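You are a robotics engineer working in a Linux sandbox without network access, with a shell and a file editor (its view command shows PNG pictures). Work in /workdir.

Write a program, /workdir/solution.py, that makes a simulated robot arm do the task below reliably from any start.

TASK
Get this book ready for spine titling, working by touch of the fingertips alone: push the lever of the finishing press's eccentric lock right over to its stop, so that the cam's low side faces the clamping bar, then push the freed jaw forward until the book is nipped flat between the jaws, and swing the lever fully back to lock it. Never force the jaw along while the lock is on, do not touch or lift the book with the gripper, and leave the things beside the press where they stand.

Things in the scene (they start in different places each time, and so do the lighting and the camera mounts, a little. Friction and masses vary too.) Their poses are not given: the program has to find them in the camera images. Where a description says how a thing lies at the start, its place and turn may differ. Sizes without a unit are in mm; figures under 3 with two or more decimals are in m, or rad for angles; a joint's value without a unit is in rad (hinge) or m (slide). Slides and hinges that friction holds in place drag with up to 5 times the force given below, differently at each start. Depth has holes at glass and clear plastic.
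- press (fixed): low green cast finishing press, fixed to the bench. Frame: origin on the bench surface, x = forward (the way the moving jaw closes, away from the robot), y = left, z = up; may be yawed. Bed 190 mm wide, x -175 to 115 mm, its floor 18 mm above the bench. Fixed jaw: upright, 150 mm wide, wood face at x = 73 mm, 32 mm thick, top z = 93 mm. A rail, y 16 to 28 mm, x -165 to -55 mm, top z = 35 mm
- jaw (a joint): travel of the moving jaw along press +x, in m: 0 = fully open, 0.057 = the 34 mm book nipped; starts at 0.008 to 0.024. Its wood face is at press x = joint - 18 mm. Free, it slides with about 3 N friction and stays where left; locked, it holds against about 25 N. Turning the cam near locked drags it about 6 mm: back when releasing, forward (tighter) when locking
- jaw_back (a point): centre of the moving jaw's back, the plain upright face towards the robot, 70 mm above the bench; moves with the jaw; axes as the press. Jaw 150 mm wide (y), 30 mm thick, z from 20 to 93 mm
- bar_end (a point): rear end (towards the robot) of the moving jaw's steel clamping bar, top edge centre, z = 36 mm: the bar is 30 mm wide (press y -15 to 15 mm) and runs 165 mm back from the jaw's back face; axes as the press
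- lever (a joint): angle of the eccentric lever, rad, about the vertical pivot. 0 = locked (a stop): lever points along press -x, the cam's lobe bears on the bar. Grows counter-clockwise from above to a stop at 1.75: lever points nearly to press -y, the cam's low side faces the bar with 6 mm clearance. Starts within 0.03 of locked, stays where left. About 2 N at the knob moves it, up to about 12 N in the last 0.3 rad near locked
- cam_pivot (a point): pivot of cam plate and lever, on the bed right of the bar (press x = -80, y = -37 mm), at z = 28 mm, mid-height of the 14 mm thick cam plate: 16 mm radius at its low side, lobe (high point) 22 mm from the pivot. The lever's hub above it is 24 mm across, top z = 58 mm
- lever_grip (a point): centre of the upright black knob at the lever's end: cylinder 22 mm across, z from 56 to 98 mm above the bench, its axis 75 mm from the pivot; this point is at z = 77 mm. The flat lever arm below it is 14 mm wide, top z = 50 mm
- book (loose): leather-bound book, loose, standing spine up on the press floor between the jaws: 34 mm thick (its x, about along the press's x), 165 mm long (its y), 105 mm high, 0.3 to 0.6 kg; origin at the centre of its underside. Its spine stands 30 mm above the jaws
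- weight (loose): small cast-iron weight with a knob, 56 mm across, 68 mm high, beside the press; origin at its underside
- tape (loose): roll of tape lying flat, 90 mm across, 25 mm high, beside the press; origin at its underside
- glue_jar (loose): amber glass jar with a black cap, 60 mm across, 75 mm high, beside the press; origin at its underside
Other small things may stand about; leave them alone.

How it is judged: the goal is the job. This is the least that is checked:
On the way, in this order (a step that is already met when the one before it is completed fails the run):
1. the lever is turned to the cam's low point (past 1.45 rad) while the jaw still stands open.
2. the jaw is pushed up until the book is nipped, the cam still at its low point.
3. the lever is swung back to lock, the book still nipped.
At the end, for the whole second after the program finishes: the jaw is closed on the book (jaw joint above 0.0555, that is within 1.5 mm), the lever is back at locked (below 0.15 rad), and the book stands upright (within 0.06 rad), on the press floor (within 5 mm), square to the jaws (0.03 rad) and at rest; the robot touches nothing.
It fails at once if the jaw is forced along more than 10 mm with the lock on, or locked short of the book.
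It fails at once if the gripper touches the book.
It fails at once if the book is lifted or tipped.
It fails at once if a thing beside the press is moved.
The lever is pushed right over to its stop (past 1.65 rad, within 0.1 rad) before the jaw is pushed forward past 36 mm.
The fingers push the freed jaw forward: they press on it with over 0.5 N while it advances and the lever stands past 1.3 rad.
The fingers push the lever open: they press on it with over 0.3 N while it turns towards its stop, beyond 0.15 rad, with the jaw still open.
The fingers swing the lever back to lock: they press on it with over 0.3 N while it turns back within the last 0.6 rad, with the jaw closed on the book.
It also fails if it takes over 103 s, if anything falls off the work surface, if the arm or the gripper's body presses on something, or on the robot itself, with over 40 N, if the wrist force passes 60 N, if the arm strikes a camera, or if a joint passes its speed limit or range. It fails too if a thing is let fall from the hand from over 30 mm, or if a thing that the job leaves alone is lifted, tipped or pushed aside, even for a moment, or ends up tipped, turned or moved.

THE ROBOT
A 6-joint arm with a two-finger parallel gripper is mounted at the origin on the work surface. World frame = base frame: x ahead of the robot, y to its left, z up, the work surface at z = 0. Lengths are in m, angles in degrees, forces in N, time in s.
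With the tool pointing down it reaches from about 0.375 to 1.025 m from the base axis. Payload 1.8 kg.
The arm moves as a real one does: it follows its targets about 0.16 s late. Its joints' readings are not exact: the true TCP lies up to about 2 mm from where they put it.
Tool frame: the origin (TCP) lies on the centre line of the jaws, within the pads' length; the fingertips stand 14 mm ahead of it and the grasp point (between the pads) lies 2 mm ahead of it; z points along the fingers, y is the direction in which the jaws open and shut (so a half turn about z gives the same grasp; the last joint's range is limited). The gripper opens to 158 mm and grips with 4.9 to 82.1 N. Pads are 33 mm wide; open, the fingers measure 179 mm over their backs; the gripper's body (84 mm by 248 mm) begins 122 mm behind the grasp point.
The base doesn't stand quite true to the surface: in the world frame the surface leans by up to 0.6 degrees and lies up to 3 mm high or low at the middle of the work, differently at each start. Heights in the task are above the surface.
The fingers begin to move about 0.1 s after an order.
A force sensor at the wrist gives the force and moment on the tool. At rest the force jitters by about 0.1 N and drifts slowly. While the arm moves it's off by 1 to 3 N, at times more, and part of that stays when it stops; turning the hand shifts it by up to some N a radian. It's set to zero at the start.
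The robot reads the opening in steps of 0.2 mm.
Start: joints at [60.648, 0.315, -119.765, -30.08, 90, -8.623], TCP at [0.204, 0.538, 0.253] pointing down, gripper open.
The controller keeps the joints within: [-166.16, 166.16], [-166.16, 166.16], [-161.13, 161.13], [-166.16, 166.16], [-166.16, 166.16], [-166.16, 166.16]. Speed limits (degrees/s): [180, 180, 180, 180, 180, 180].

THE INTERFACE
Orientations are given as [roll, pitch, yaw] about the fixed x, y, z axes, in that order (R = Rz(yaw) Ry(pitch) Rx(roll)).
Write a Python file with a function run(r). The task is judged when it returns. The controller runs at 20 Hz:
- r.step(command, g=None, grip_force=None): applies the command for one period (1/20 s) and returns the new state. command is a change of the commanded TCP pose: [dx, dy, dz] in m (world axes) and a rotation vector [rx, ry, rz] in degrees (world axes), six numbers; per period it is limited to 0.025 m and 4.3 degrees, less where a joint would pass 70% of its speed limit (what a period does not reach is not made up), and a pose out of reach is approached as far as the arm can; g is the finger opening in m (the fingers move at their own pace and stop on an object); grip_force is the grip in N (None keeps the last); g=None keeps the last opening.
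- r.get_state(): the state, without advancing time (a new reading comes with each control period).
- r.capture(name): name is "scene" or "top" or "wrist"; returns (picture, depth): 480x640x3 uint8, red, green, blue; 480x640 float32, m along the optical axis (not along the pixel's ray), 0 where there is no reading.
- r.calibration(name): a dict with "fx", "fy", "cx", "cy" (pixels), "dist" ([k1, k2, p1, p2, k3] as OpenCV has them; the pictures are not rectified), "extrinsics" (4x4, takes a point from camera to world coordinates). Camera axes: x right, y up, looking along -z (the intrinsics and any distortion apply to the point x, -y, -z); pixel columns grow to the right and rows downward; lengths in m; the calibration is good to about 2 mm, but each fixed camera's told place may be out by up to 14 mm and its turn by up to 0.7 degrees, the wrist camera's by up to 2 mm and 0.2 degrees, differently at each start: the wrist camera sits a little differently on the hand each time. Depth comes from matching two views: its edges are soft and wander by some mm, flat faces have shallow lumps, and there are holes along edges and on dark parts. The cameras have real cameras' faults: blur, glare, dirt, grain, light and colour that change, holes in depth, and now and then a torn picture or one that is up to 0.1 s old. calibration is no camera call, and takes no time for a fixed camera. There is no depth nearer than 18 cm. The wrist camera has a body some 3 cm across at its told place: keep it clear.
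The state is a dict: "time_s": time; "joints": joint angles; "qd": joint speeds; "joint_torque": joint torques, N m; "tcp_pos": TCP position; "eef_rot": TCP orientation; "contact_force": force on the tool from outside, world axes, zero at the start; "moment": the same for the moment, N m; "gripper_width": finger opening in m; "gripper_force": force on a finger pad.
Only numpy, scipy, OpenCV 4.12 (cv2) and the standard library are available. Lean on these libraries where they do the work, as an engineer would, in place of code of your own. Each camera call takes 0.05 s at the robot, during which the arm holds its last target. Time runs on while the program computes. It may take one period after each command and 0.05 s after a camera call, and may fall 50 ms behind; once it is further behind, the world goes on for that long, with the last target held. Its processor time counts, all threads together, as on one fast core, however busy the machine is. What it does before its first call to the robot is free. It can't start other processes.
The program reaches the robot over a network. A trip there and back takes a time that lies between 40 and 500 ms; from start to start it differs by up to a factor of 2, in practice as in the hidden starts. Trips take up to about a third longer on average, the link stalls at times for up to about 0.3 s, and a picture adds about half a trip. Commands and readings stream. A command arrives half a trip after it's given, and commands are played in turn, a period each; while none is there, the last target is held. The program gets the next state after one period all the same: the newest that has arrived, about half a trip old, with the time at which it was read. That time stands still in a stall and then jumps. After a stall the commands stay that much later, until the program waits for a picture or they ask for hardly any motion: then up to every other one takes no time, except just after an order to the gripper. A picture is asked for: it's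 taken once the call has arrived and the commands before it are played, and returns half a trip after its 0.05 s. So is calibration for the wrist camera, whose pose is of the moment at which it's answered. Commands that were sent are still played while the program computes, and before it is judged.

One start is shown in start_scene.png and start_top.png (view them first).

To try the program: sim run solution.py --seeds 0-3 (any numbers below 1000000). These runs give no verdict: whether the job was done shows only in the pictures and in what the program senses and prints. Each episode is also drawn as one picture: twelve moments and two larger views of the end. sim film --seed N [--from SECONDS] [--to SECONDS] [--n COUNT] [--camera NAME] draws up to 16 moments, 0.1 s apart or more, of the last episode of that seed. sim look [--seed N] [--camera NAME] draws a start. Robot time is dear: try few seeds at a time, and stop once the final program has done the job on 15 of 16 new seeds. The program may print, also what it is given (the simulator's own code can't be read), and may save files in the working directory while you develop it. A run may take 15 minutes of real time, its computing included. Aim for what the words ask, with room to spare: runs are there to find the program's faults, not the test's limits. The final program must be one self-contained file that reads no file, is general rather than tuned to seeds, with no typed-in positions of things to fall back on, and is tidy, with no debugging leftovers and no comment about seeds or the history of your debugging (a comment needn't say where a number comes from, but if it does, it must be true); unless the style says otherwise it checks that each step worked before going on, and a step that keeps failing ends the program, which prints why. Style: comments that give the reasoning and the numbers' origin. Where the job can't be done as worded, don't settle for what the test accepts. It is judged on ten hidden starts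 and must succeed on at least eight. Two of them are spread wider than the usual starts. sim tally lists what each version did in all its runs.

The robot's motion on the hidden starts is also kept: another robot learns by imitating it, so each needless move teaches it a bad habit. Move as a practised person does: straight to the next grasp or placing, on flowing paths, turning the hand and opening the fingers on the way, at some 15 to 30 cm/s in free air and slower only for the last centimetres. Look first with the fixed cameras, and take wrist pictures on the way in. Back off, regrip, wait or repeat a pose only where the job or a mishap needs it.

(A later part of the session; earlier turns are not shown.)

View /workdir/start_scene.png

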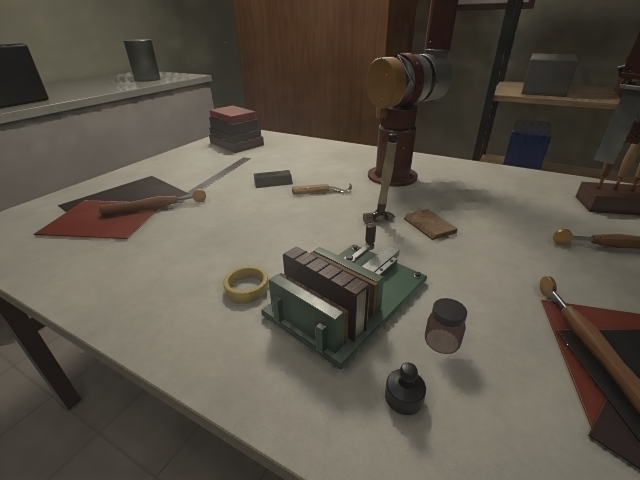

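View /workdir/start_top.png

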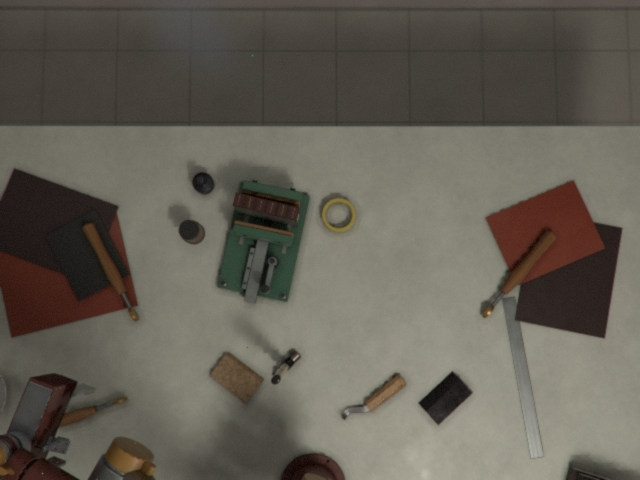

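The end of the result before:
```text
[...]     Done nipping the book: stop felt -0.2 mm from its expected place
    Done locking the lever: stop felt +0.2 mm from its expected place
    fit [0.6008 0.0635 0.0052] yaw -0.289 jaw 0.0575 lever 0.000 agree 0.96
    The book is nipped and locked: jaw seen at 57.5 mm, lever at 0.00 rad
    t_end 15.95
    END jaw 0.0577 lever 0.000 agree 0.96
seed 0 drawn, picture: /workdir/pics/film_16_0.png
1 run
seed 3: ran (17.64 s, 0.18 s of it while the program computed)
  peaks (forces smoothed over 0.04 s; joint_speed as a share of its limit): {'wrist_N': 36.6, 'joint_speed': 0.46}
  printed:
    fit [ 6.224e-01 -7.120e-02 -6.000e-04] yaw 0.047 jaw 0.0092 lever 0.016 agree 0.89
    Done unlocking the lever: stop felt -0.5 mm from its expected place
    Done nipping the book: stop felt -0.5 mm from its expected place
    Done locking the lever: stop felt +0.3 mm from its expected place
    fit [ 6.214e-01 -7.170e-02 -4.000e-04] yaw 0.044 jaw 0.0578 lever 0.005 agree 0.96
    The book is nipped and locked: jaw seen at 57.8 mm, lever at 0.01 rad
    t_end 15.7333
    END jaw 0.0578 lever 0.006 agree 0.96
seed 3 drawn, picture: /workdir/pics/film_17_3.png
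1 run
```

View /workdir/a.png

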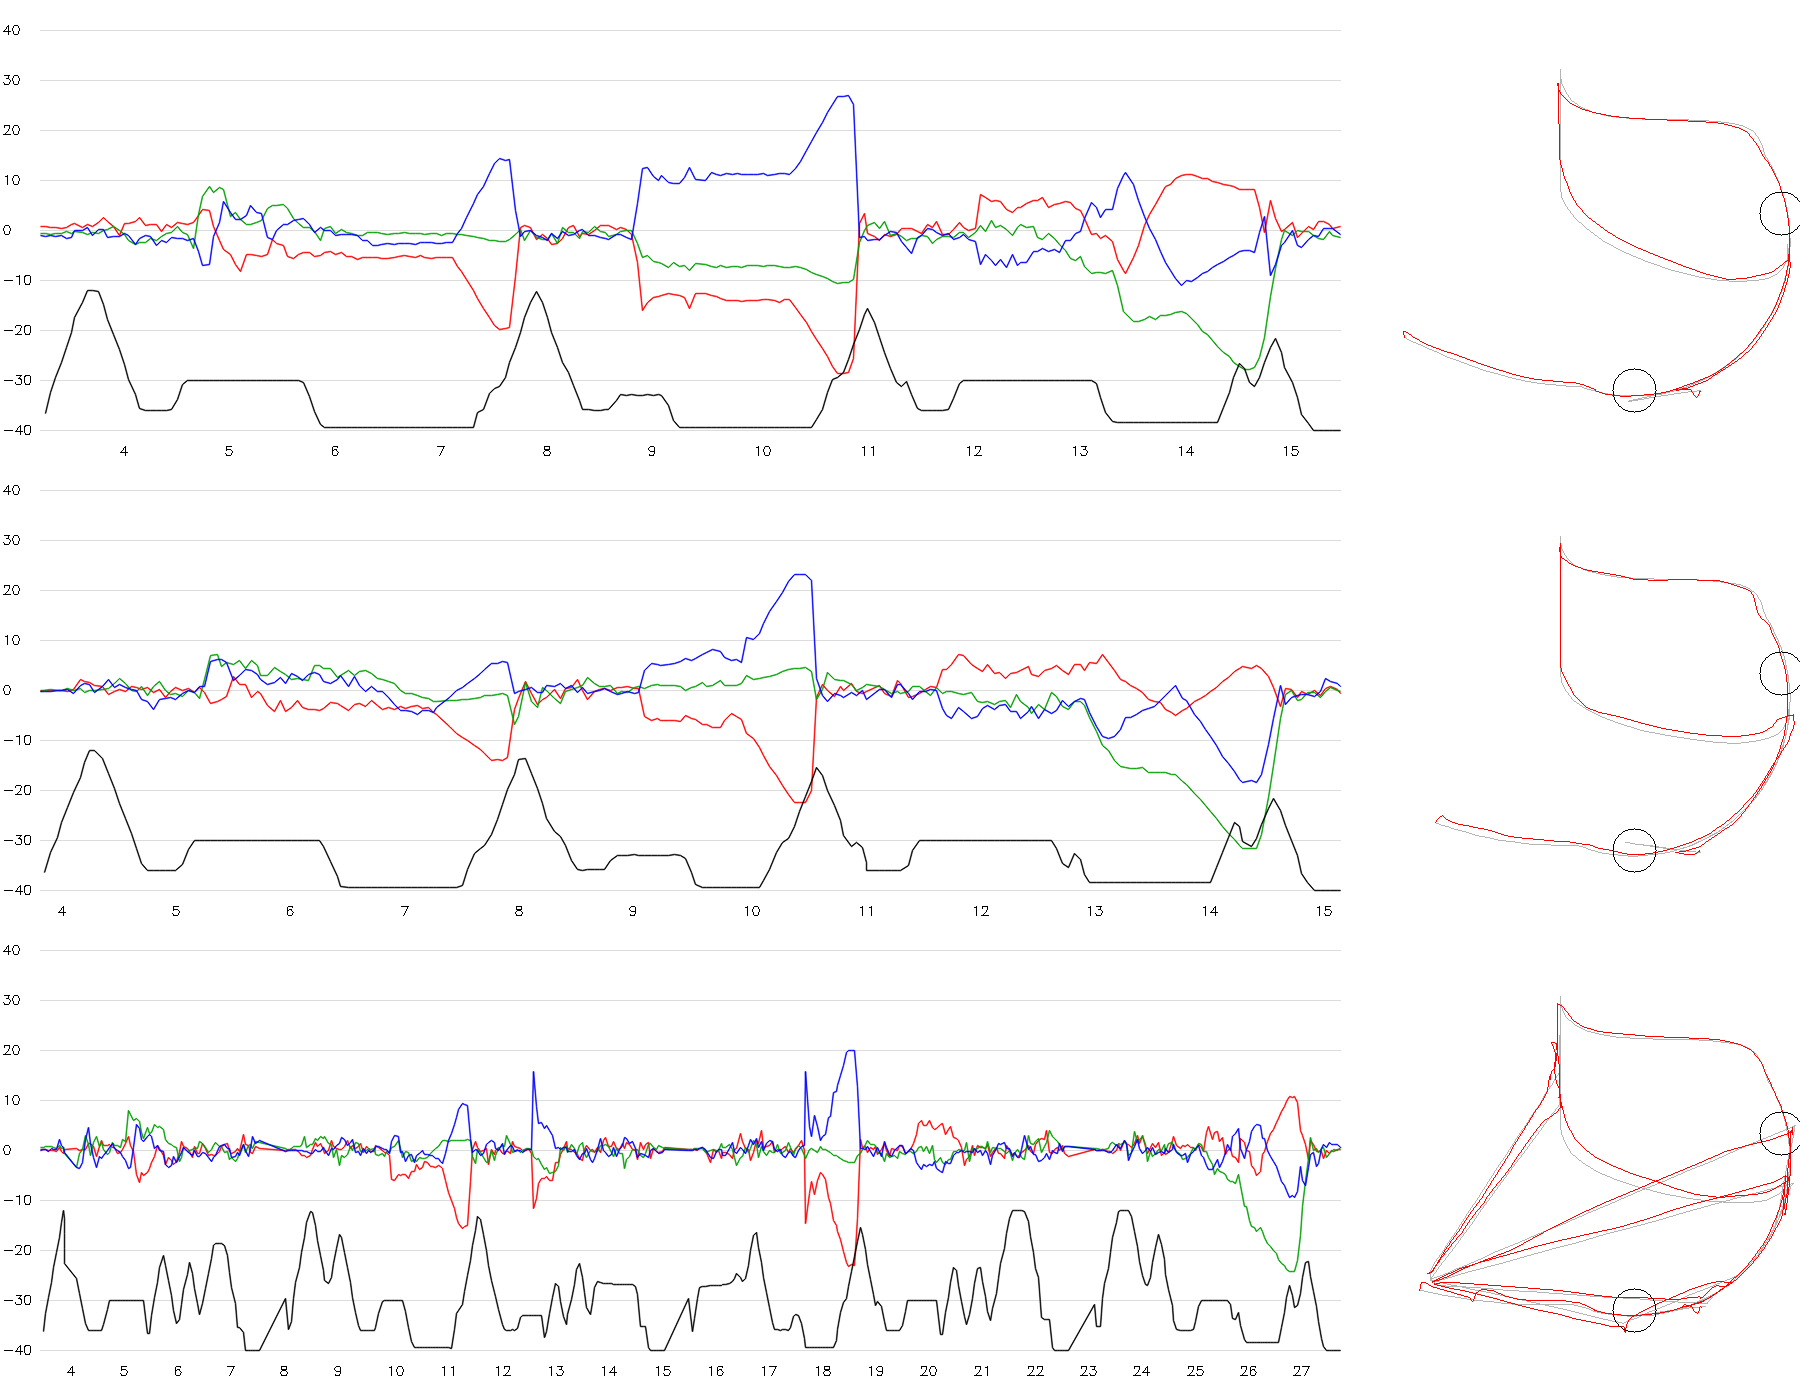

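```bash
cd /workdir; cat > t2.py <<'E'
import pickle,glob,numpy as np,cv2
from solution import *
np.set_printoptions(precision=4,suppress=True,linewidth=200)
rng=np.random.default_rng(0)
def holes(d,share,sig):
    n=cv2.GaussianBlur(rng.normal(size=d.shape).astype(np.float32),(0,0),sig);return np.where(n>np.quantile(n,1-share),0,d).astype(np.float32)
for f in glob.glob('data/r_*')+glob.glob('old/r_*'):
    D=pickle.load(open(f,'rb'))
    if len(D)<5: continue
    dep,cal=D[4][0];g=find_press(dep,cal);E=[];bad=0
    for k in range(8):
        a=rng.uniform(-.5,.5);T=np.eye(4);T[:3,:3]=Rotation.from_rotvec([0,0,a]).as_matrix();sh=np.r_[rng.uniform(-.1,.1,2),0];T[:3,3]=g.origin-T[:3,:3]@g.origin+sh
        try:h=find_press(holes(dep,.25,6),{**cal,'extrinsics':T@cal['extrinsics']});E.append(np.r_[(h.origin-g.origin-sh)[:2],h.yaw-g.yaw-a])
        except Failure as e:bad+=1
    print('top',np.abs(E).max(0),bad,end=' | ')
    d,c,g,p=D[1][0];E=[];A=[]
    for k in range(30):
        q,a=fit_press(holes(d,.25,8),c,replace(p.moved(*rng.uniform(-.038,.038,2),rng.uniform(-.07,.07)),jaw=.016,lever=0));E.append(np.r_[q.origin-p.origin,q.yaw-p.yaw,q.jaw-p.jaw,q.lever-p.lever]);A.append(a)
    print('wrist',np.abs(E).max(0),round(min(A),2))
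E
OMP_NUM_THREADS=1 python3 t2.py; cat solution.py; awk 'length>100' solution.py
```

```text
top [0.0029 0.0027 0.0539] 0 | wrist [0.0011 0.0003 0.0001 0.0019 0.0012 0.0295] 0.89
top [0.0017 0.002  0.0625] 0 | wrist [0.0007 0.0004 0.0001 0.0069 0.0278 0.0297] 0.74
top [0.0023 0.0051 0.0643] 0 | wrist [0.0009 0.0005 0.0001 0.0043 0.001  0.0489] 0.88
top [0.0022 0.0033 0.0234] 0 | wrist [0.0005 0.0002 0.0001 0.0031 0.0007 0.0194] 0.89
top [0.0028 0.0035 0.0383] 0 | wrist [0.0009 0.0005 0.0001 0.0047 0.0009 0.0187] 0.91
top [0.0045 0.0041 0.0552] 0 | wrist [0.0014 0.0013 0.     0.0146 0.0186 0.0548] 0.76
top [0.0035 0.0051 0.0613] 0 | wrist [0.0004 0.0004 0.0001 0.0035 0.0004 0.0223] 0.88
"""Nip a book in a finishing press: unlock the lever, push the jaw home, lock again.

The shut fingers serve as one flat blade, and nothing is grasped. The top camera finds the
press roughly; one wrist picture on the way in fixes it to a few mm; each of the three pushes
then ends by touch, on the force that rises at its stop. All three are made at one height.

Units are m, rad, s and N. A "pose" is (x, y, z, yaw) of the TCP with the tool pointing down.
"""
from dataclasses import dataclass, replace
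from typing import Callable

import cv2
import numpy as np
from scipy import ndimage
from scipy.interpolate import BSpline
from scipy.optimize import least_squares
from scipy.spatial.transform import Rotation

# ---- The press in its own frame, from the task's description ----
PIVOT = np.array([-0.080, -0.037])
LEVER_LENGTH = 0.075
LEVER_STOP = 1.75
KNOB_RADIUS, KNOB_TOP = 0.011, 0.098
JAW_BACK = -0.048        # x of the jaw's back at travel 0: wood face at -18 mm, 30 mm thick
JAW_FACE = -0.018
JAW_TOP = 0.093
JAW_START = 0.016        # middle of the starting range, 8 to 24 mm
JAW_NIPPED = 0.057
JAW_DRAG = 0.006         # releasing the cam drags the jaw back by this much

# ---- The robot ----
PERIOD = 0.05
TIP_AHEAD = 0.014
BLADE_HALF = 0.0105      # half thickness of the shut fingers: (179 - 158 mm) / 2
GRIP_FORCE = 40          # keeps the fingers shut under the pushes

# ---- Heights and places, in the press's frame ----
# Fingertips 80 mm up overlap the knob (top 98) and the jaw (93), yet clear the lever's hub (58)
# and the things beside the press (75 at most). The blade is straight for its lowest 40 mm.
WORK_Z = 0.080 + TIP_AHEAD
CLEAR_Z = 0.140 + TIP_AHEAD                    # fingertips above the book's spine (123 mm)
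# On the way in from the left; from here the wrist camera sees past the fingers to knob and jaw.
LOOK_POSE = np.array([-0.140, 0.065, 0.210, 0.3])

# ---- Speeds ----
FREE_SPEED = 0.28
TOUCH_SPEED = 0.04       # for meeting the knob or the jaw
# A reaction takes some 0.35 s, and against a stop the arm builds up some 6.5 N per mm pushing
# outwards but only 1 to 2 N per mm sideways (all measured). At these speeds, the push grows
# by about 10 N beyond the force at which the stop is noticed.
CREEP_OUTWARDS = 0.005
CREEP_SIDEWAYS = 0.015
ACCELERATION = 0.6
TURN_RATE = np.radians(78)                     # the controller allows 86 degrees/s

# ---- Pushing ----
GAP = 0.008              # a push begins this far short of the part: the fit is good to some 3 mm
FIRM = 5                 # a stop: this much more force within 1 mm; stick-slip gives up to 3 N
BLOCKED_FORCE = 42       # the stiffest pushes take about 30 N in all; 60 N is the wrist's limit
TRIES = 3


class Failure(Exception):
    """A step that cannot be done; the message says why."""


# =============================== Seeing ===============================

@dataclass
class Press:
    """The press's frame in the world, and its two joints as last seen or felt."""
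    origin: np.ndarray
    axes: np.ndarray
    jaw: float
    lever: float

    @property
    def yaw(self):
        return np.arctan2(self.axes[1, 0], self.axes[0, 0])

    def points(self, world):
        return (world - self.origin) @ self.axes

    def to_world(self, poses):
        return np.c_[poses[:, :3] @ self.axes.T + self.origin, poses[:, 3] + self.yaw]

    def from_world(self, pose):
        return np.r_[self.points(pose[:3]), pose[3] - self.yaw]

    def moved(self, dx, dy, dyaw):
        turn = Rotation.from_rotvec([0, 0, dyaw]).as_matrix()
        return replace(self, origin=self.origin + self.axes @ [dx, dy, 0], axes=self.axes @ turn)


def point_cloud(depth, cal, stride=2):
    """World points of the pixels that have a depth."""
    v, u = (stride * i for i in np.nonzero(depth[::stride, ::stride] > 0))
    if len(u) < 1000:
        raise Failure("the picture has next to no depth")
    matrix = np.array([[cal["fx"], 0, cal["cx"]], [0, cal["fy"], cal["cy"]], [0, 0, 1]])
    pixels = np.c_[u, v].astype(np.float32)[:, None]
    rays = cv2.undistortPoints(pixels, matrix, np.asarray(cal["dist"], float))[:, 0]
    local = np.c_[rays[:, 0], -rays[:, 1], -np.ones(len(u))] * depth[v, u][:, None]
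    pose = np.asarray(cal["extrinsics"])
    return local @ pose[:3, :3].T + pose[:3, 3]


def bench_plane(points):
    """(a, b, c) of the bench, z = a x + b y + c, fitted in ever narrower bands."""
    points = points[np.abs(points[:, 2]) < 0.04][::5]
    if len(points) < 200:
        raise Failure("the bench is not in view")
    design = np.c_[points[:, :2], np.ones(len(points))]
    # A low percentile starts the fit below the press's bed, which can fill much of the view.
    plane = np.array([0, 0, np.percentile(points[:, 2], 30)])
    for band in (0.010, 0.008, 0.005):
        near = np.abs(points[:, 2] - design @ plane) < band
        plane = np.linalg.lstsq(design[near], points[near, 2], rcond=None)[0]
    return plane


def on_bench(plane, x, y, yaw):
    """Origin and axes of a frame that stands on the bench at (x, y)."""
    up = np.array([-plane[0], -plane[1], 1.0])
    up /= np.linalg.norm(up)
    left = np.cross(up, [np.cos(yaw), np.sin(yaw), 0])
    left /= np.linalg.norm(left)
    return np.array([x, y, plane @ [x, y, 1]]), np.c_[np.cross(left, up), left, up]


def lever_axes(angle):
    """Unit vectors along the lever, and the way its knob moves as it opens."""
    c, s = np.cos(angle), np.sin(angle)
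    return np.stack([-c, -s], -1), np.stack([s, -c], -1)


def outlines(x, y, jaw, lever):
    """Each part from above: signed distances of (x, y) to its outline, and its top's height."""
    def box(x0, x1, y0, y1, u=x, v=y):
        return np.maximum(np.abs(u - (x0 + x1) / 2) - (x1 - x0) / 2,
                          np.abs(v - (y0 + y1) / 2) - (y1 - y0) / 2)

    along, across = lever_axes(lever)
    u = (x - PIVOT[0]) * along[0] + (y - PIVOT[1]) * along[1]
    v = (x - PIVOT[0]) * across[0] + (y - PIVOT[1]) * across[1]
    back = JAW_BACK + jaw
    return [
        (box(-0.175, 0.115, -0.095, 0.095), 0.018),                   # bed
        (box(-0.165, -0.055, 0.016, 0.028), 0.035),                   # rail
        (np.hypot(u, v + 0.003) - 0.019, 0.035),                      # cam: radius 16 to 22 mm
        (box(back - 0.165, back, -0.015, 0.015), 0.036),              # bar
        (box(0, LEVER_LENGTH, -0.007, 0.007, u, v), 0.050),           # lever arm
        (np.hypot(u, v) - 0.012, 0.058),                              # hub
        (box(back, JAW_FACE + jaw, -0.075, 0.075), JAW_TOP),          # moving jaw
        (box(0.073, 0.105, -0.075, 0.075), JAW_TOP),                  # fixed jaw
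        (np.hypot(u - LEVER_LENGTH, v) - KNOB_RADIUS, KNOB_TOP),      # knob
    ]


def surface_distance(points, jaw, lever):
    """Signed distance of press-frame points to the press on its bench, all parts as prisms."""
    x, y, z = points.T
    distance = z
    for outline, top in outlines(x, y, jaw, lever):
        distance = np.minimum(distance, np.maximum(outline, z - top))
    return distance


def find_press(depth, cal):
    """Rough pose of the press: correlate the top camera's height map with the model's."""
    cell = 0.004
    low, high = np.array([0.2, -0.55]), np.array([1.1, 0.55])    # the arm's reach, ahead of it
    points = point_cloud(depth, cal, stride=1)
    points = points[np.all((points[:, :2] > low) & (points[:, :2] < high), axis=1)]
    plane = bench_plane(points)
    index = ((points[:, :2] - low) / cell).astype(int)
    heights = np.full(np.ceil((high - low) / cell).astype(int) + 1, np.nan, np.float32)
    heights[index[:, 0], index[:, 1]] = points[:, 2] - points[:, :2] @ plane[:2] - plane[2]
    nearest = ndimage.distance_transform_edt(np.isnan(heights), return_distances=False,
                                             return_indices=True)
    heights = np.clip(heights[tuple(nearest)], 0, 0.13)

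    half, centre = 45, -0.030                  # a 36 cm template about the middle of the bed
    gx, gy = np.mgrid[-half:half + 1, -half:half + 1].astype(np.float32) * cell
    matches = []
    for yaw in np.radians(np.arange(-60, 61, 4)):
        c, s = float(np.cos(yaw)), float(np.sin(yaw))
        x, y = gx * c + gy * s + centre, gy * c - gx * s
        template = np.zeros_like(x)
        for outline, top in outlines(x, y, JAW_START, 0.0):
            template[outline < 0] = top
        template[(np.abs(x - 0.044) < 0.017) & (np.abs(y) < 0.0825)] = 0.123     # the book
        _, score, _, (j, i) = cv2.minMaxLoc(
            cv2.matchTemplate(heights, template, cv2.TM_CCOEFF_NORMED))
        x0, y0 = low + (np.array([i, j]) + half + 0.5) * cell - centre * np.array([c, s])
        matches.append((score, x0, y0, yaw))
    score, x0, y0, yaw = max(matches)
    if score < 0.6:                            # the press scores above 0.8
        raise Failure(f"no press in the top picture (best match {score:.2f})")
    return Press(*on_bench(plane, x0, y0, yaw), JAW_START, 0.0)


def fit_press(depth, cal, guess):
    """Fit the model's place, turn and joints to a wrist picture's depth.

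    Returns the press, and the share of the points along its edges that lie within 2 mm of it.
    """
    world = point_cloud(depth, cal)
    press = Press(*on_bench(bench_plane(world), *guess.origin[:2], guess.yaw),
                  guess.jaw, guess.lever)

    def sample(margin, edges_only, count):
        """Points on and about the press, short of the book, whose place is not modelled."""
        p = press.points(world)
        p = p[(p[:, 0] > -0.21 - margin) & (p[:, 0] < JAW_FACE + press.jaw + margin)
              & (np.abs(p[:, 1]) < 0.125) & (p[:, 2] < KNOB_TOP + 0.006)]
        if edges_only:
            parts = outlines(p[:, 0], p[:, 1], press.jaw, press.lever)
            p = p[np.min([np.abs(outline) for outline, _ in parts], axis=0) < margin]
        if len(p) < 500:
            raise Failure("too little of the press is in the wrist picture")
        return p[np.linspace(0, len(p) - 1, count).astype(int)]

    def misfit(q, p):
        c, s = np.cos(q[2]), np.sin(q[2])
        turned = (p - [q[0], q[1], 0]) @ np.array([[c, -s, 0], [s, c, 0], [0, 0, 1]])
        return surface_distance(turned, q[3], q[4])

    def cost(p, jaw, lever):
        return np.minimum(np.abs(surface_distance(p, jaw, lever)), 0.010)

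    # The top camera's errors (14 mm, and 0.7 degrees at 1.6 m) add up to some 35 mm: try a grid
    # of shifts that wide first, so that the fit does not take the lever for the bar.
    p = sample(0.02, False, 400)
    shifts = np.mgrid[-5:6, -5:6, 0:1].reshape(3, -1).T * 0.009
    costs = cost((p - shifts[:, None]).reshape(-1, 3), press.jaw, press.lever)
    press = press.moved(*shifts[np.argmin(costs.reshape(len(shifts), -1).sum(axis=1)), :2], 0)

    # Likewise scan both joints: after a push that went wrong they may stand anywhere.
    p = sample(JAW_NIPPED - press.jaw, False, 1500)
    press.jaw = min(np.linspace(0, JAW_NIPPED, 12), key=lambda j: cost(p, j, press.lever).sum())
    press.lever = min(np.linspace(0, LEVER_STOP, 20), key=lambda a: cost(p, press.jaw, a).sum())

    for margin, edges_only, count, scale in ((0.012, False, 1000, 0.004),
                                             (0.005, True, 2500, 0.001)):
        p = sample(margin, edges_only, count)
        q = least_squares(misfit, [0, 0, 0, press.jaw, press.lever], args=(p,), loss="cauchy",
                          f_scale=scale, x_scale=[1, 1, 10, 1, 13], ftol=1e-3, max_nfev=12).x
        press = replace(press.moved(*q[:3]), jaw=np.clip(q[3], 0, JAW_NIPPED + 0.002),
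                        lever=np.clip(q[4], 0, LEVER_STOP))
    return press, np.mean(np.abs(misfit(q, p)) < 0.002)


def retried(action):
    """The result of a look, taken again if the picture was no good."""
    for _ in range(TRIES - 1):
        try:
            return action()
        except Failure as why:
            print(f"Looking again: {why}")
    return action()


# =============================== Moving ===============================

def curve(*poses):
    """Smooth path from the first pose to the last, rounding off the corners between."""
    degree = min(3, len(poses) - 1)
    knots = np.r_[[0] * degree, np.linspace(0, 1, len(poses) - degree + 1), [1] * degree]
    return BSpline(knots, np.array(poses), degree)(np.linspace(0, 1, 150))


def schedule(path, speed_limit):
    """One pose per period along the path, from rest to rest, and each one's index in the path."""
    steps = np.diff(path, axis=0)
    ds = np.maximum(np.linalg.norm(steps[:, :3], axis=1), 1e-9)
    bend = np.linalg.norm(np.diff(steps[:, :3] / ds[:, None], axis=0), axis=1) / ds[1:]
    v = np.full(len(path), speed_limit)
    v[1:] = np.minimum(v[1:], TURN_RATE * ds / np.maximum(np.abs(steps[:, 3]), 1e-12))
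    v[1:-1] = np.minimum(v[1:-1], np.sqrt(ACCELERATION / np.maximum(bend, 1e-6)))
    v[[0, -1]] = 0
    for i in range(len(ds)):
        v[i + 1] = min(v[i + 1], np.sqrt(v[i] ** 2 + 2 * ACCELERATION * ds[i]))
    for i in reversed(range(len(ds))):
        v[i] = min(v[i], np.sqrt(v[i + 1] ** 2 + 2 * ACCELERATION * ds[i]))
    times = np.r_[0, np.cumsum(2 * ds / (v[:-1] + v[1:]))]
    ticks = np.arange(1, np.ceil(times[-1] / PERIOD) + 1) * PERIOD
    poses = np.stack([np.interp(ticks, times, column) for column in path.T], axis=1)
    return poses, np.interp(ticks, times, np.arange(len(path)))


class Arm:
    """Streams poses to the robot, fingers shut, and keeps track of the commanded one."""

    def __init__(self, robot):
        self.robot = robot
        self.stale = 0                         # periods since the last new reading
        self.synchronise()

    def synchronise(self):
        """Take the pose read at rest for the commanded one: commands are only increments."""
        self.state = self.robot.get_state()
        self.target = np.r_[self.state["tcp_pos"], np.radians(self.state["eef_rot"][2])]

    def step(self, pose):
        change = pose - self.target
        state = self.robot.step([*change[:3], 0, 0, np.degrees(change[3])],
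                                g=0.0, grip_force=GRIP_FORCE)
        self.stale = self.stale + 1 if state["time_s"] == self.state["time_s"] else 0
        self.target, self.state = pose, state

    def move(self, path):
        for pose in schedule(path, FREE_SPEED)[0]:
            self.step(pose)

    def settle(self):
        """Let the arm catch up with its target: twice its lag of 0.16 s."""
        for _ in range(6):
            self.step(self.target)


def survey(arm, guess):
    """Fit the press to a wrist picture taken where the arm comes to rest."""
    def fit():
        depth = arm.robot.capture("wrist")[1]
        press, agreement = fit_press(depth, arm.robot.calibration("wrist"), guess)
        if agreement < 0.7:                    # good fits reach about 0.9
            raise Failure(f"the wrist picture fits the press badly ({agreement:.2f})")
        return press

    arm.settle()
    press = retried(fit)
    arm.synchronise()      # the readings at the very start can lie 1 cm below the commanded pose
    return press


def look(arm, guess, via):
    """Go by way of the press-frame poses `via` to the look pose, and survey the press."""
    arm.move(guess.to_world(curve(guess.from_world(arm.target), *via, LOOK_POSE)))
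    return survey(arm, guess)


# =============================== Pushing ===============================

@dataclass
class Stroke:
    """One push, in the press's frame. Travel is that of the knob or jaw, from where it stands."""
    name: str
    track: Callable        # travels -> the blade's poses, and the directions in which it pushes
    length: float          # travel to the stop
    via: list              # the way to the start of the push from the end of the step before
    speed: float
    tolerance: float       # how far from its expected place the stop may be felt
    # The arm yields under load, so its command must run on past the stop:
    onward: np.ndarray     # in this direction,
    overrun: float         # this far at most,
    creep: float           # at this speed,
    creep_from: float      # from this far past the stop (negative: short of it).


def lever_track(start, sense):
    """The blade lies flat on the knob and turns with the lever; sense +1 opens, -1 locks."""
    def track(travel):
        angle = start + sense * travel / LEVER_LENGTH
        along, across = lever_axes(angle)
        way = sense * across
        xy = PIVOT + LEVER_LENGTH * along - (KNOB_RADIUS + BLADE_HALF) * way
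        return np.c_[xy, np.full_like(angle, WORK_Z), angle], np.c_[way, np.zeros_like(angle)]
    return track


def unlock(press):
    # Sweep down on the knob's left, over the bar. 6 mm at the knob is 0.08 rad. The creep begins
    # early because, so far, only the camera has said where the stop is.
    return Stroke("unlocking the lever", lever_track(press.lever, +1),
                  length=(LEVER_STOP - press.lever) * LEVER_LENGTH,
                  via=[[-0.155, 0.025, WORK_Z + 0.015, 0.0]], speed=0.10, tolerance=0.006,
                  onward=np.r_[lever_axes(LEVER_STOP)[1], 0], overrun=0.016,
                  creep=CREEP_OUTWARDS, creep_from=-0.002)


def nip(press):
    if press.lever < 1.45:
        raise Failure("the cam is not at its low point, so the jaw must not be pushed")
    start, forward = JAW_BACK + press.jaw - BLADE_HALF, np.array([1.0, 0.0, 0.0])

    def track(travel):
        poses = np.tile([start, 0.0, WORK_Z, np.pi / 2], (len(travel), 1))
        poses[:, 0] += travel
        return poses, np.tile(forward, (len(travel), 1))

    # Back off the knob and cross over the hub to the middle of the jaw, so as not to skew it.
    return Stroke("nipping the book", track, length=JAW_NIPPED - press.jaw,
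                  via=[[-0.104, -0.117, WORK_Z, LEVER_STOP], [-0.102, -0.060, WORK_Z, 1.68],
                       [start - 0.030, -0.005, WORK_Z, np.pi / 2]], speed=0.07, tolerance=0.003,
                  onward=forward, overrun=0.016, creep=CREEP_OUTWARDS, creep_from=0.0)


def lock(press):
    if press.jaw < JAW_NIPPED - 0.003:
        raise Failure("the jaw is short of the book, so it must not be locked")
    # The cam's 10 to 20 N leave the arm 10 to 20 mm behind its command (measured). The arm yields
    # about its base, while the knob ends up moving along the press's y: running on midway between
    # those two directions keeps the fingers from rubbing hard along the knob.
    x, y, _ = press.origin + press.axes @ [PIVOT[0] - LEVER_LENGTH, PIVOT[1], 0]
    onward = np.array([-y, x, 0]) / np.hypot(x, y) @ press.axes + [0, 1, 0]
    onward /= np.linalg.norm(onward)
    # Back off the jaw and pass midway between it (x = 9 mm) and the knob (x = -56 mm).
    return Stroke("locking the lever", lever_track(press.lever, -1),
                  length=press.lever * LEVER_LENGTH,
                  via=[[-0.018, 0.0, WORK_Z, np.pi / 2], [-0.020, -0.050, WORK_Z, 1.68],
                       [-0.020, -0.098, WORK_Z, 1.8]], speed=0.10, tolerance=0.006,
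                  onward=onward, overrun=0.050, creep=CREEP_SIDEWAYS, creep_from=0.010)


def progress(arm, press, stroke):
    """The travel that the blade has really reached, and the direction of the push there."""
    travel = np.arange(-GAP, stroke.length + GAP, 0.002)
    line, ways = stroke.track(travel)
    offsets = press.points(arm.state["tcp_pos"]) - line[:, :3]
    k = np.argmin(np.linalg.norm(offsets, axis=1))
    return travel[k] + offsets[k] @ ways[k], ways[k]


def push(arm, press, stroke, from_above):
    """Approach and push in one motion until the stop is felt.

    Returns how far beyond its expected place the stop was, or raises Failure. Either way the
    blade may still bear on the part: the caller's next move must back off at once.
    """
    travel = np.arange(-GAP, stroke.length + stroke.overrun, 0.0005)
    line, ways = stroke.track(np.minimum(travel, stroke.length))
    line[:, :3] += np.outer(np.maximum(travel - stroke.length, 0), stroke.onward)
    run_up = line[0] - np.r_[GAP * ways[0], 0]             # so as to arrive head on
    via = [np.r_[run_up[:2], LOOK_POSE[2], run_up[3]],
           np.r_[run_up[:2], CLEAR_Z, run_up[3]]] if from_above else stroke.via
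    approach = curve(press.from_world(arm.target), *via, run_up, line[0])[:-1]
    creep_from = stroke.length + stroke.creep_from
    speeds = np.select([travel > creep_from, travel < 0.004],
                       [stroke.creep, TOUCH_SPEED], stroke.speed)
    poses, index = schedule(press.to_world(np.r_[approach, line]),
                            np.r_[np.full(len(approach), FREE_SPEED), speeds])
    commanded = np.interp(index - len(approach), np.arange(len(travel)), travel)

    felt = []                                              # (travel reached, force against it)
    for pose, goal in zip(poses, commanded):
        # While the link stalls nothing can be felt, so do not creep on blindly.
        while goal > creep_from and arm.stale > 1:
            arm.step(arm.target)
        arm.step(pose)
        if goal <= travel[0]:
            continue
        reached, way = progress(arm, press, stroke)
        force = -arm.state["contact_force"] @ press.axes @ way
        felt.append((reached, force))
        # Friction and the cam differ from start to start, so a stop is told by its stiffness.
        rise = force - min(f for u, f in felt if u > reached - 0.001)
        beyond = reached - stroke.length
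        if beyond > stroke.tolerance:
            break
        if beyond > -stroke.tolerance and rise > FIRM:
            return beyond
        if np.linalg.norm(arm.state["contact_force"]) > BLOCKED_FORCE:
            raise Failure(f"blocked {-1000 * beyond:.0f} mm short of the stop")
    raise Failure("no stop was felt")


def way_out(arm, press, stroke):
    """Press-frame poses that take the blade straight back off the part, then up."""
    _, way = progress(arm, press, stroke)
    x, y, _ = press.points(arm.state["tcp_pos"]) - 0.012 * way
    yaw = press.from_world(arm.target)[3]
    # The corner is given twice so that the curve is off the part before it rises.
    return [[x, y, WORK_Z, yaw], [x, y, WORK_Z, yaw], [x, y, CLEAR_Z, yaw]]


def withdraw(arm, press, stroke):
    arm.move(press.to_world(curve(press.from_world(arm.target), *way_out(arm, press, stroke))))


def carry_out(arm, press, plan):
    """Make one push; if it goes wrong, look where things stand and push again from there.

    Returns the press as last seen, the stroke that was made, and the stop's offset.
    """
    for attempt in range(1, TRIES + 1):
        stroke = plan(press)
        try:
            beyond = push(arm, press, stroke, from_above=attempt > 1)
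        except Failure as why:
            if attempt == TRIES:
                withdraw(arm, press, stroke)
                raise Failure(f"{stroke.name} failed {TRIES} times: {why}") from why
            print(f"Retrying {stroke.name}: {why}")
            via = way_out(arm, press, stroke)
            press = look(arm, press, via + via[-1:])
        else:
            print(f"Done {stroke.name}: stop felt {1000 * beyond:+.1f} mm from its expected place")
            return press, stroke, beyond


def nip_book(robot):
    press = retried(lambda: find_press(robot.capture("top")[1], robot.calibration("top")))
    arm = Arm(robot)

    # Stay at the starting height for most of the way: tall tools may stand on the bench.
    start = press.from_world(arm.target)
    cruise = 0.2 * start + 0.8 * LOOK_POSE
    cruise[2] = start[2]
    press = look(arm, press, [cruise])

    press, _, beyond = carry_out(arm, press, unlock)
    # The lever met its stop moving along the press's x, with the hand turned as for the jaw:
    # so that touch also corrects where the jaw's stop is expected.
    press = replace(press.moved(beyond, 0, 0), lever=LEVER_STOP, jaw=max(press.jaw - JAW_DRAG, 0))

    press, _, _ = carry_out(arm, press, nip)
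    press = replace(press, jaw=JAW_NIPPED)

    press, stroke, _ = carry_out(arm, press, lock)
    withdraw(arm, press, stroke)

    # Where the hand comes to rest, its camera sees the lever and the jaw's back.
    press = survey(arm, replace(press, lever=0.0))
    seen = f"jaw seen at {1000 * press.jaw:.1f} mm, lever at {press.lever:.2f} rad"
    if press.jaw < JAW_NIPPED - 0.002 or press.lever > 0.1:
        raise Failure(f"the press does not look shut and locked: {seen}")
    print(f"The book is nipped and locked: {seen}")


def run(r):
    try:
        nip_book(r)
    except Failure as why:
        print(f"Stopped: {why}")
```

```bash
cd /workdir; cat > t3.py <<'E'
import pickle,glob,numpy as np,cv2,solution
from solution import *
np.set_printoptions(precision=4,suppress=True,linewidth=200)
rng=np.random.default_rng(1)
def holes(d,share,sig):
    n=cv2.GaussianBlur(rng.normal(size=d.shape).astype(np.float32),(0,0),sig);return np.where(n>np.quantile(n,1-share),0,d).astype(np.float32)
ls=solution.least_squares;T=[]
def spy(f,x0,**k):
    r=ls(f,x0,**k);T.append((np.array(x0)[3:],r.x,r.nfev));return r
solution.least_squares=spy
n=b=0;A=[];EE=[]
for f in glob.glob('data/r_*')+glob.glob('old/r_*'):
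    D=pickle.load(open(f,'rb'))
    for i,(d,c,g,p) in enumerate(D[1]):
      for k in range(40 if i==0 else 12):
        T.clear();w=1 if i==0 else .1
        q,a=fit_press(holes(d,.25,8),c,replace(p.moved(*rng.uniform(-.038,.038,2)*w,rng.uniform(-.07,.07)*w),jaw=g.jaw,lever=g.lever));n+=1;A.append(a)
        e=np.r_[q.origin-p.origin,q.yaw-p.yaw,q.jaw-p.jaw,q.lever-p.lever];EE.append(abs(e))
        if abs(e[4])>.003 or abs(e[:2]).max()>.002 or abs(e[5])>.06: b+=1;print(f[-18:],i,round(p.jaw,4),e,round(a,2),T)
print(n,b,min(A),np.percentile(EE,99,axis=0))
E
OMP_NUM_THREADS=1 python3 t3.py
```

```text
_0.6001_0.0644.pkl 0 0.0219 [-0.0005  0.0018  0.      0.0259  0.022  -0.0329] 0.78 [(array([0.0415, 0.    ]), array([-0.0034, -0.0008, -0.0221,  0.0428, -0.0054]), 4), (array([0.0428, 0.    ]), array([ 0.0004,  0.    , -0.0025,  0.044 , -0.0034]), 5)]
_0.6001_0.0644.pkl 0 0.0219 [-0.0006  0.003   0.0001  0.0308  0.0224 -0.0287] 0.78 [(array([0.0363, 0.    ]), array([-0.0067,  0.0003, -0.0285,  0.0435,  0.007 ]), 4), (array([0.0435, 0.007 ]), array([ 0.0002,  0.0001, -0.0005,  0.0444,  0.0042]), 5)]
_0.6001_0.0644.pkl 0 0.0219 [-0.0003  0.0017  0.      0.0226  0.0215 -0.0289] 0.78 [(array([0.0363, 0.    ]), array([-0.0075, -0.005 , -0.0444,  0.0408,  0.0335]), 4), (array([0.0408, 0.0335]), array([-0.0005, -0.0001,  0.005 ,  0.0434,  0.004 ]), 7)]
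0.6434_-0.0728.pkl 0 0.0183 [ 0.0005  0.0006  0.      0.0103  0.0168 -0.0056] 0.78 [(array([0.0311, 0.    ]), array([-0.0043,  0.0037,  0.0088,  0.0329,  0.0353]), 4), (array([0.0329, 0.0353]), array([-0.0005,  0.0018,  0.0139,  0.0351,  0.0206]), 5)]
0.6434_-0.0728.pkl 0 0.0183 [-0.0005  0.0009 -0.      0.0133  0.0179 -0.0215] 0.79 [(array([0.0311, 0.    ]), array([-0.0009,  0.0021,  0.0133,  0.0341,  0.0035]), 5), (array([0.0341, 0.0035]), array([-0.0002,  0.0006, -0.0009,  0.0362,  0.0047]), 5)]
0.6434_-0.0728.pkl 0 0.0183 [ 0.0003  0.001   0.      0.012   0.017  -0.0116] 0.77 [(array([0.0155, 0.0921]), array([-0.0164,  0.0033,  0.053 ,  0.0341,  0.0214]), 6), (array([0.0341, 0.0214]), array([0.0005, 0.0005, 0.0042, 0.0353, 0.0146]), 6)]
0.6434_-0.0728.pkl 0 0.0183 [ 0.0001  0.0008 -0.      0.0096  0.0172 -0.0097] 0.77 [(array([0.0311, 0.    ]), array([-0.0011,  0.0008, -0.0171,  0.032 ,  0.0176]), 4), (array([0.032 , 0.0176]), array([-0.0007,  0.0001, -0.0033,  0.0355,  0.0165]), 4)]
0.6434_-0.0728.pkl 0 0.0183 [-0.0002  0.001   0.      0.0111  0.0176 -0.0108] 0.78 [(array([0.0363, 0.0921]), array([ 0.0015, -0.0015,  0.0157,  0.0336,  0.036 ]), 3), (array([0.0336, 0.036 ]), array([-0.0003,  0.0018,  0.0125,  0.0358,  0.0155]), 6)]
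0.6434_-0.0728.pkl 0 0.0183 [ 0.0024 -0.0006  0.     -0.0009 -0.0025  0.0195] 0.92 [(array([0.0104, 0.    ]), array([-0.0036, -0.0002, -0.0669,  0.0151,  0.035 ]), 5), (array([0.0151, 0.035 ]), array([-0.0006,  0.0008,  0.0023,  0.0158,  0.0457]), 4)]
0.6434_-0.0728.pkl 0 0.0183 [-0.0003  0.0008  0.      0.0125  0.0177 -0.0192] 0.78 [(array([0.0311, 0.0921]), array([-0.0044,  0.0005,  0.027 ,  0.0343, -0.0046]), 5), (array([0.0343, 0.    ]), array([ 0.0001,  0.0005, -0.0052,  0.0359,  0.007 ]), 6)]
0.6434_-0.0728.pkl 0 0.0183 [-0.0011  0.0013 -0.      0.0127  0.0184  0.0353] 0.77 [(array([0.0259, 0.    ]), array([-0.0078,  0.0028, -0.0073,  0.0342,  0.0728]), 5), (array([0.0342, 0.0728]), array([0.0002, 0.0008, 0.0063, 0.0367, 0.0615]), 5)]
0.6434_-0.0728.pkl 0 0.0183 [ 0.0001  0.0008  0.      0.0105  0.0172 -0.0128] 0.8 [(array([0.0259, 0.    ]), array([-0.0072,  0.0077,  0.0439,  0.0346,  0.0247]), 5), (array([0.0346, 0.0247]), array([0.0007, 0.0008, 0.0038, 0.0355, 0.0135]), 6)]
0.6434_-0.0728.pkl 0 0.0183 [ 0.0001  0.001   0.      0.0121  0.0174 -0.0147] 0.78 [(array([0.0259, 0.    ]), array([-0.0088,  0.0092,  0.0689,  0.0345,  0.0142]), 5), (array([0.0345, 0.0142]), array([0.0006, 0.001 , 0.0066, 0.0356, 0.0116]), 5)]
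0.6434_-0.0728.pkl 0 0.0183 [-0.0009  0.001  -0.      0.0122  0.0184 -0.0214] 0.77 [(array([0.0363, 0.0921]), array([-0.0016, -0.0024,  0.0015,  0.0351,  0.0101]), 4), (array([0.0351, 0.0101]), array([0.0006, 0.0009, 0.0093, 0.0366, 0.0048]), 6)]
0.6434_-0.0728.pkl 0 0.0183 [-0.0002  0.0011  0.      0.0127  0.0176 -0.0137] 0.78 [(array([0.0363, 0.    ]), array([ 0.0021, -0.0008, -0.0036,  0.0331,  0.0331]), 5), (array([0.0331, 0.0331]), array([-0.0007,  0.0013,  0.0113,  0.0359,  0.0126]), 6)]
0.6434_-0.0728.pkl 0 0.0183 [-0.0003  0.0011  0.      0.0149  0.0177 -0.0188] 0.79 [(array([0.0311, 0.0921]), array([-0.0056, -0.004 ,  0.0019,  0.0342,  0.0071]), 5), (array([0.0342, 0.0071]), array([ 0.0003, -0.0006, -0.0129,  0.0359,  0.0075]), 6)]
0.6434_-0.0728.pkl 0 0.0183 [ 0.0002  0.0009  0.      0.0118  0.0172 -0.0077] 0.75 [(array([0.0311, 0.    ]), array([0.0002, 0.004 , 0.0164, 0.0333, 0.0657]), 4), (array([0.0333, 0.0657]), array([0.0003, 0.001 , 0.0104, 0.0354, 0.0185]), 5)]
0.6434_-0.0728.pkl 0 0.0183 [ 0.0004  0.0008  0.      0.0105  0.0171 -0.0079] 0.78 [(array([0.0311, 0.0921]), array([-0.0005,  0.0013,  0.0215,  0.0328,  0.0198]), 4), (array([0.0328, 0.0198]), array([-0.0005,  0.0011,  0.0047,  0.0353,  0.0184]), 6)]
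0.6434_-0.0728.pkl 0 0.0183 [-0.0006  0.0009  0.      0.0108  0.018  -0.0159] 0.78 [(array([0.0311, 0.0921]), array([-0.006 ,  0.007 ,  0.0601,  0.0346,  0.0196]), 4), (array([0.0346, 0.0196]), array([0.0001, 0.0008, 0.0019, 0.0362, 0.0103]), 5)]
0.6434_-0.0728.pkl 0 0.0183 [-0.0004  0.0009  0.      0.0106  0.0178 -0.0129] 0.77 [(array([0.0311, 0.0921]), array([-0.0016,  0.0059,  0.0593,  0.0331,  0.0262]), 5), (array([0.0331, 0.0262]), array([-0.0009,  0.0019,  0.0169,  0.0361,  0.0133]), 7)]
0.6434_-0.0728.pkl 0 0.0183 [-0.0002  0.0007  0.      0.0104  0.0176 -0.0123] 0.78 [(array([0.0311, 0.0921]), array([-0.0019,  0.0033,  0.0367,  0.0333,  0.0242]), 5), (array([0.0333, 0.0242]), array([-0.0008,  0.0015,  0.0111,  0.0358,  0.0139]), 6)]
_0.6002_0.0638.pkl 0 0.0215 [-0.0007  0.0022  0.      0.0315  0.0223 -0.0353] 0.77 [(array([0.0415, 0.    ]), array([-0.0029, -0.0022, -0.0323,  0.0424,  0.0171]), 4), (array([0.0424, 0.0171]), array([-0.0001,  0.0005,  0.0121,  0.0439, -0.007 ]), 5)]
_0.6002_0.0638.pkl 0 0.0215 [ 0.0001  0.0023 -0.      0.0303  0.0214 -0.0087] 0.76 [(array([0.0415, 0.    ]), array([-0.0022,  0.0008, -0.0474,  0.0414,  0.0627]), 6), (array([0.0414, 0.0627]), array([0.0002, 0.0007, 0.0117, 0.0429, 0.0266]), 5)]
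_0.6002_0.0638.pkl 0 0.0215 [-0.0008  0.0024  0.      0.0339  0.0224 -0.0353] 0.78 [(array([0.0363, 0.    ]), array([-0.0042,  0.0048,  0.0127,  0.0409,  0.0215]), 5), (array([0.0409, 0.0215]), array([-0.0012,  0.0008,  0.0154,  0.044 , -0.0084]), 6)]
_0.6002_0.0638.pkl 0 0.0215 [-0.0004  0.0027  0.      0.0323  0.0221 -0.0321] 0.77 [(array([0.0415, 0.    ]), array([-0.0028, -0.0038, -0.0225,  0.0421,  0.0271]), 4), (array([0.0421, 0.0271]), array([-0.0001, -0.0001,  0.0018,  0.0436,  0.0031]), 5)]
444 25 0.7516 [0.0011 0.002  0.0001 0.0284 0.0218 0.0353]
```

```bash
cd /workdir; python3 - <<'E'
s=open('solution.py').read()
def rep(a,b):
    global s
    assert s.count(a)==1,a
    s=s.replace(a,b)
def between(a,b,new):
    global s
    i=s.index(a);j=s.index(b,i);s=s[:i]+new+s[j:]
between("    def sample(margin","        if len(p) < 500",'''    def sample(count, book_from, edge_band=None):
        """Points on and about the press, or only those near its edges.

        The book's place is not modelled, and its side would pass for the jaw's: so beyond
        x = book_from only points at the height of the bench, the bed or the jaws are kept.
        """
        p = press.points(world)
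        p = p[(p[:, 0] > -0.23) & (p[:, 0] < 0.045) & (np.abs(p[:, 1]) < 0.125)
              & (p[:, 2] < KNOB_TOP + 0.006)]
        p = p[(p[:, 0] < book_from) | (p[:, 2] < 0.021) | (np.abs(p[:, 2] - JAW_TOP) < 0.003)]
        if edge_band:
            parts = outlines(p[:, 0], p[:, 1], press.jaw, press.lever)
            p = p[np.min([np.abs(outline) for outline, _ in parts], axis=0) < edge_band]
''')
rep("sample(0.02, False, 400)","sample(600, JAW_BACK)")
rep("sample(JAW_NIPPED - press.jaw, False, 1500)","sample(1500, JAW_BACK)")
between("    for margin, edges_only","        q = least",'''    # Refine on all points, then more strictly on the edges, where the sideways evidence lies.
    for count, edge_band, scale in ((1200, None, 0.004), (2500, 0.005, 0.001)):
        p = sample(count, JAW_BACK + press.jaw + 0.012, edge_band)
''')
rep("if score < 0.6:                            # the press scores above 0.8","if score < 0.6:                            # the press scores about 0.85")
open('solution.py','w').write(s)
E
OMP_NUM_THREADS=1 python3 t3.py; python3 - <<'E'
import pickle,glob,time
from solution import *
import solution
mm=cv2.minMaxLoc;S=[]
def spy(x):
    r=mm(x);S.append(r[1]);return r
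cv2.minMaxLoc=spy
for f in glob.glob('data/r_*')+glob.glob('old/r_*'):
    D=pickle.load(open(f,'rb'))
    if len(D)>4: S.clear();find_press(*D[4][0]);print('score',round(max(S),2))
    for d,c,g,p in D[1]:
        t=time.time();q,a=fit_press(d,c,g);print(((q.origin-p.origin)*1e3).round(1),round(p.jaw,4),round(q.jaw,4),round(p.lever,3),round(q.lever,3),round(a,2),round(time.time()-t,3))
E
```

```text
_0.6001_0.0644.pkl 0 0.0219 [-0.001   0.0003  0.     -0.0023  0.001   0.0744] 0.94 [(array([0.0155, 0.0921]), array([-0.0092, -0.0037, -0.0349,  0.0233,  0.1526]), 4), (array([0.0233, 0.1526]), array([0.0002, 0.0001, 0.0013, 0.0229, 0.1073]), 4)]
444 1 0.884 [0.0012 0.0007 0.0001 0.0053 0.0012 0.0362]
score 0.87
[ 0.1 -0.3 -0. ] 0.0219 0.0217 0.033 0.035 0.91 0.037
[-0.1 -0.  -0. ] 0.0575 0.0576 0.0 0.0 0.96 0.029
score 0.91
[-0.   0.1 -0. ] 0.0176 0.0177 0.009 0.01 0.91 0.037
[ 0.1 -0.1  0. ] 0.0118 0.0117 0.951 0.949 0.91 0.036
[ 0.3  0.1 -0. ] 0.0385 0.038 1.744 1.739 0.92 0.039
[ 0.2 -0.4  0. ] 0.0568 0.0565 0.946 0.94 0.92 0.036
[-0.1  0.   0. ] 0.0571 0.0572 0.001 0.005 0.96 0.037
score 0.89
[0.  0.2 0. ] 0.0092 0.0093 0.016 0.016 0.9 0.035
[-0.1  0.  -0. ] 0.0578 0.0578 0.005 0.007 0.96 0.038
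score 0.87
[ 0.1 -0.3 -0. ] 0.0219 0.0217 0.033 0.035 0.91 0.037
score 0.85
[ 0.1 -0.4 -0. ] 0.0134 0.0134 0.024 0.023 0.92 0.034
score 0.82
[-0.  0. -0.] 0.0183 0.0183 0.026 0.028 0.91 0.037
[ 0.1 -0.5  0. ] 0.0133 0.0133 0.022 0.023 0.92 0.035
[-0.  -0.2 -0. ] 0.0215 0.0215 0.035 0.034 0.91 0.036
[ 0. -0.  0.] 0.057 0.0569 0.004 0.004 0.93 0.034
score 0.89
[0.  0.2 0. ] 0.0092 0.0093 0.016 0.016 0.9 0.041
```

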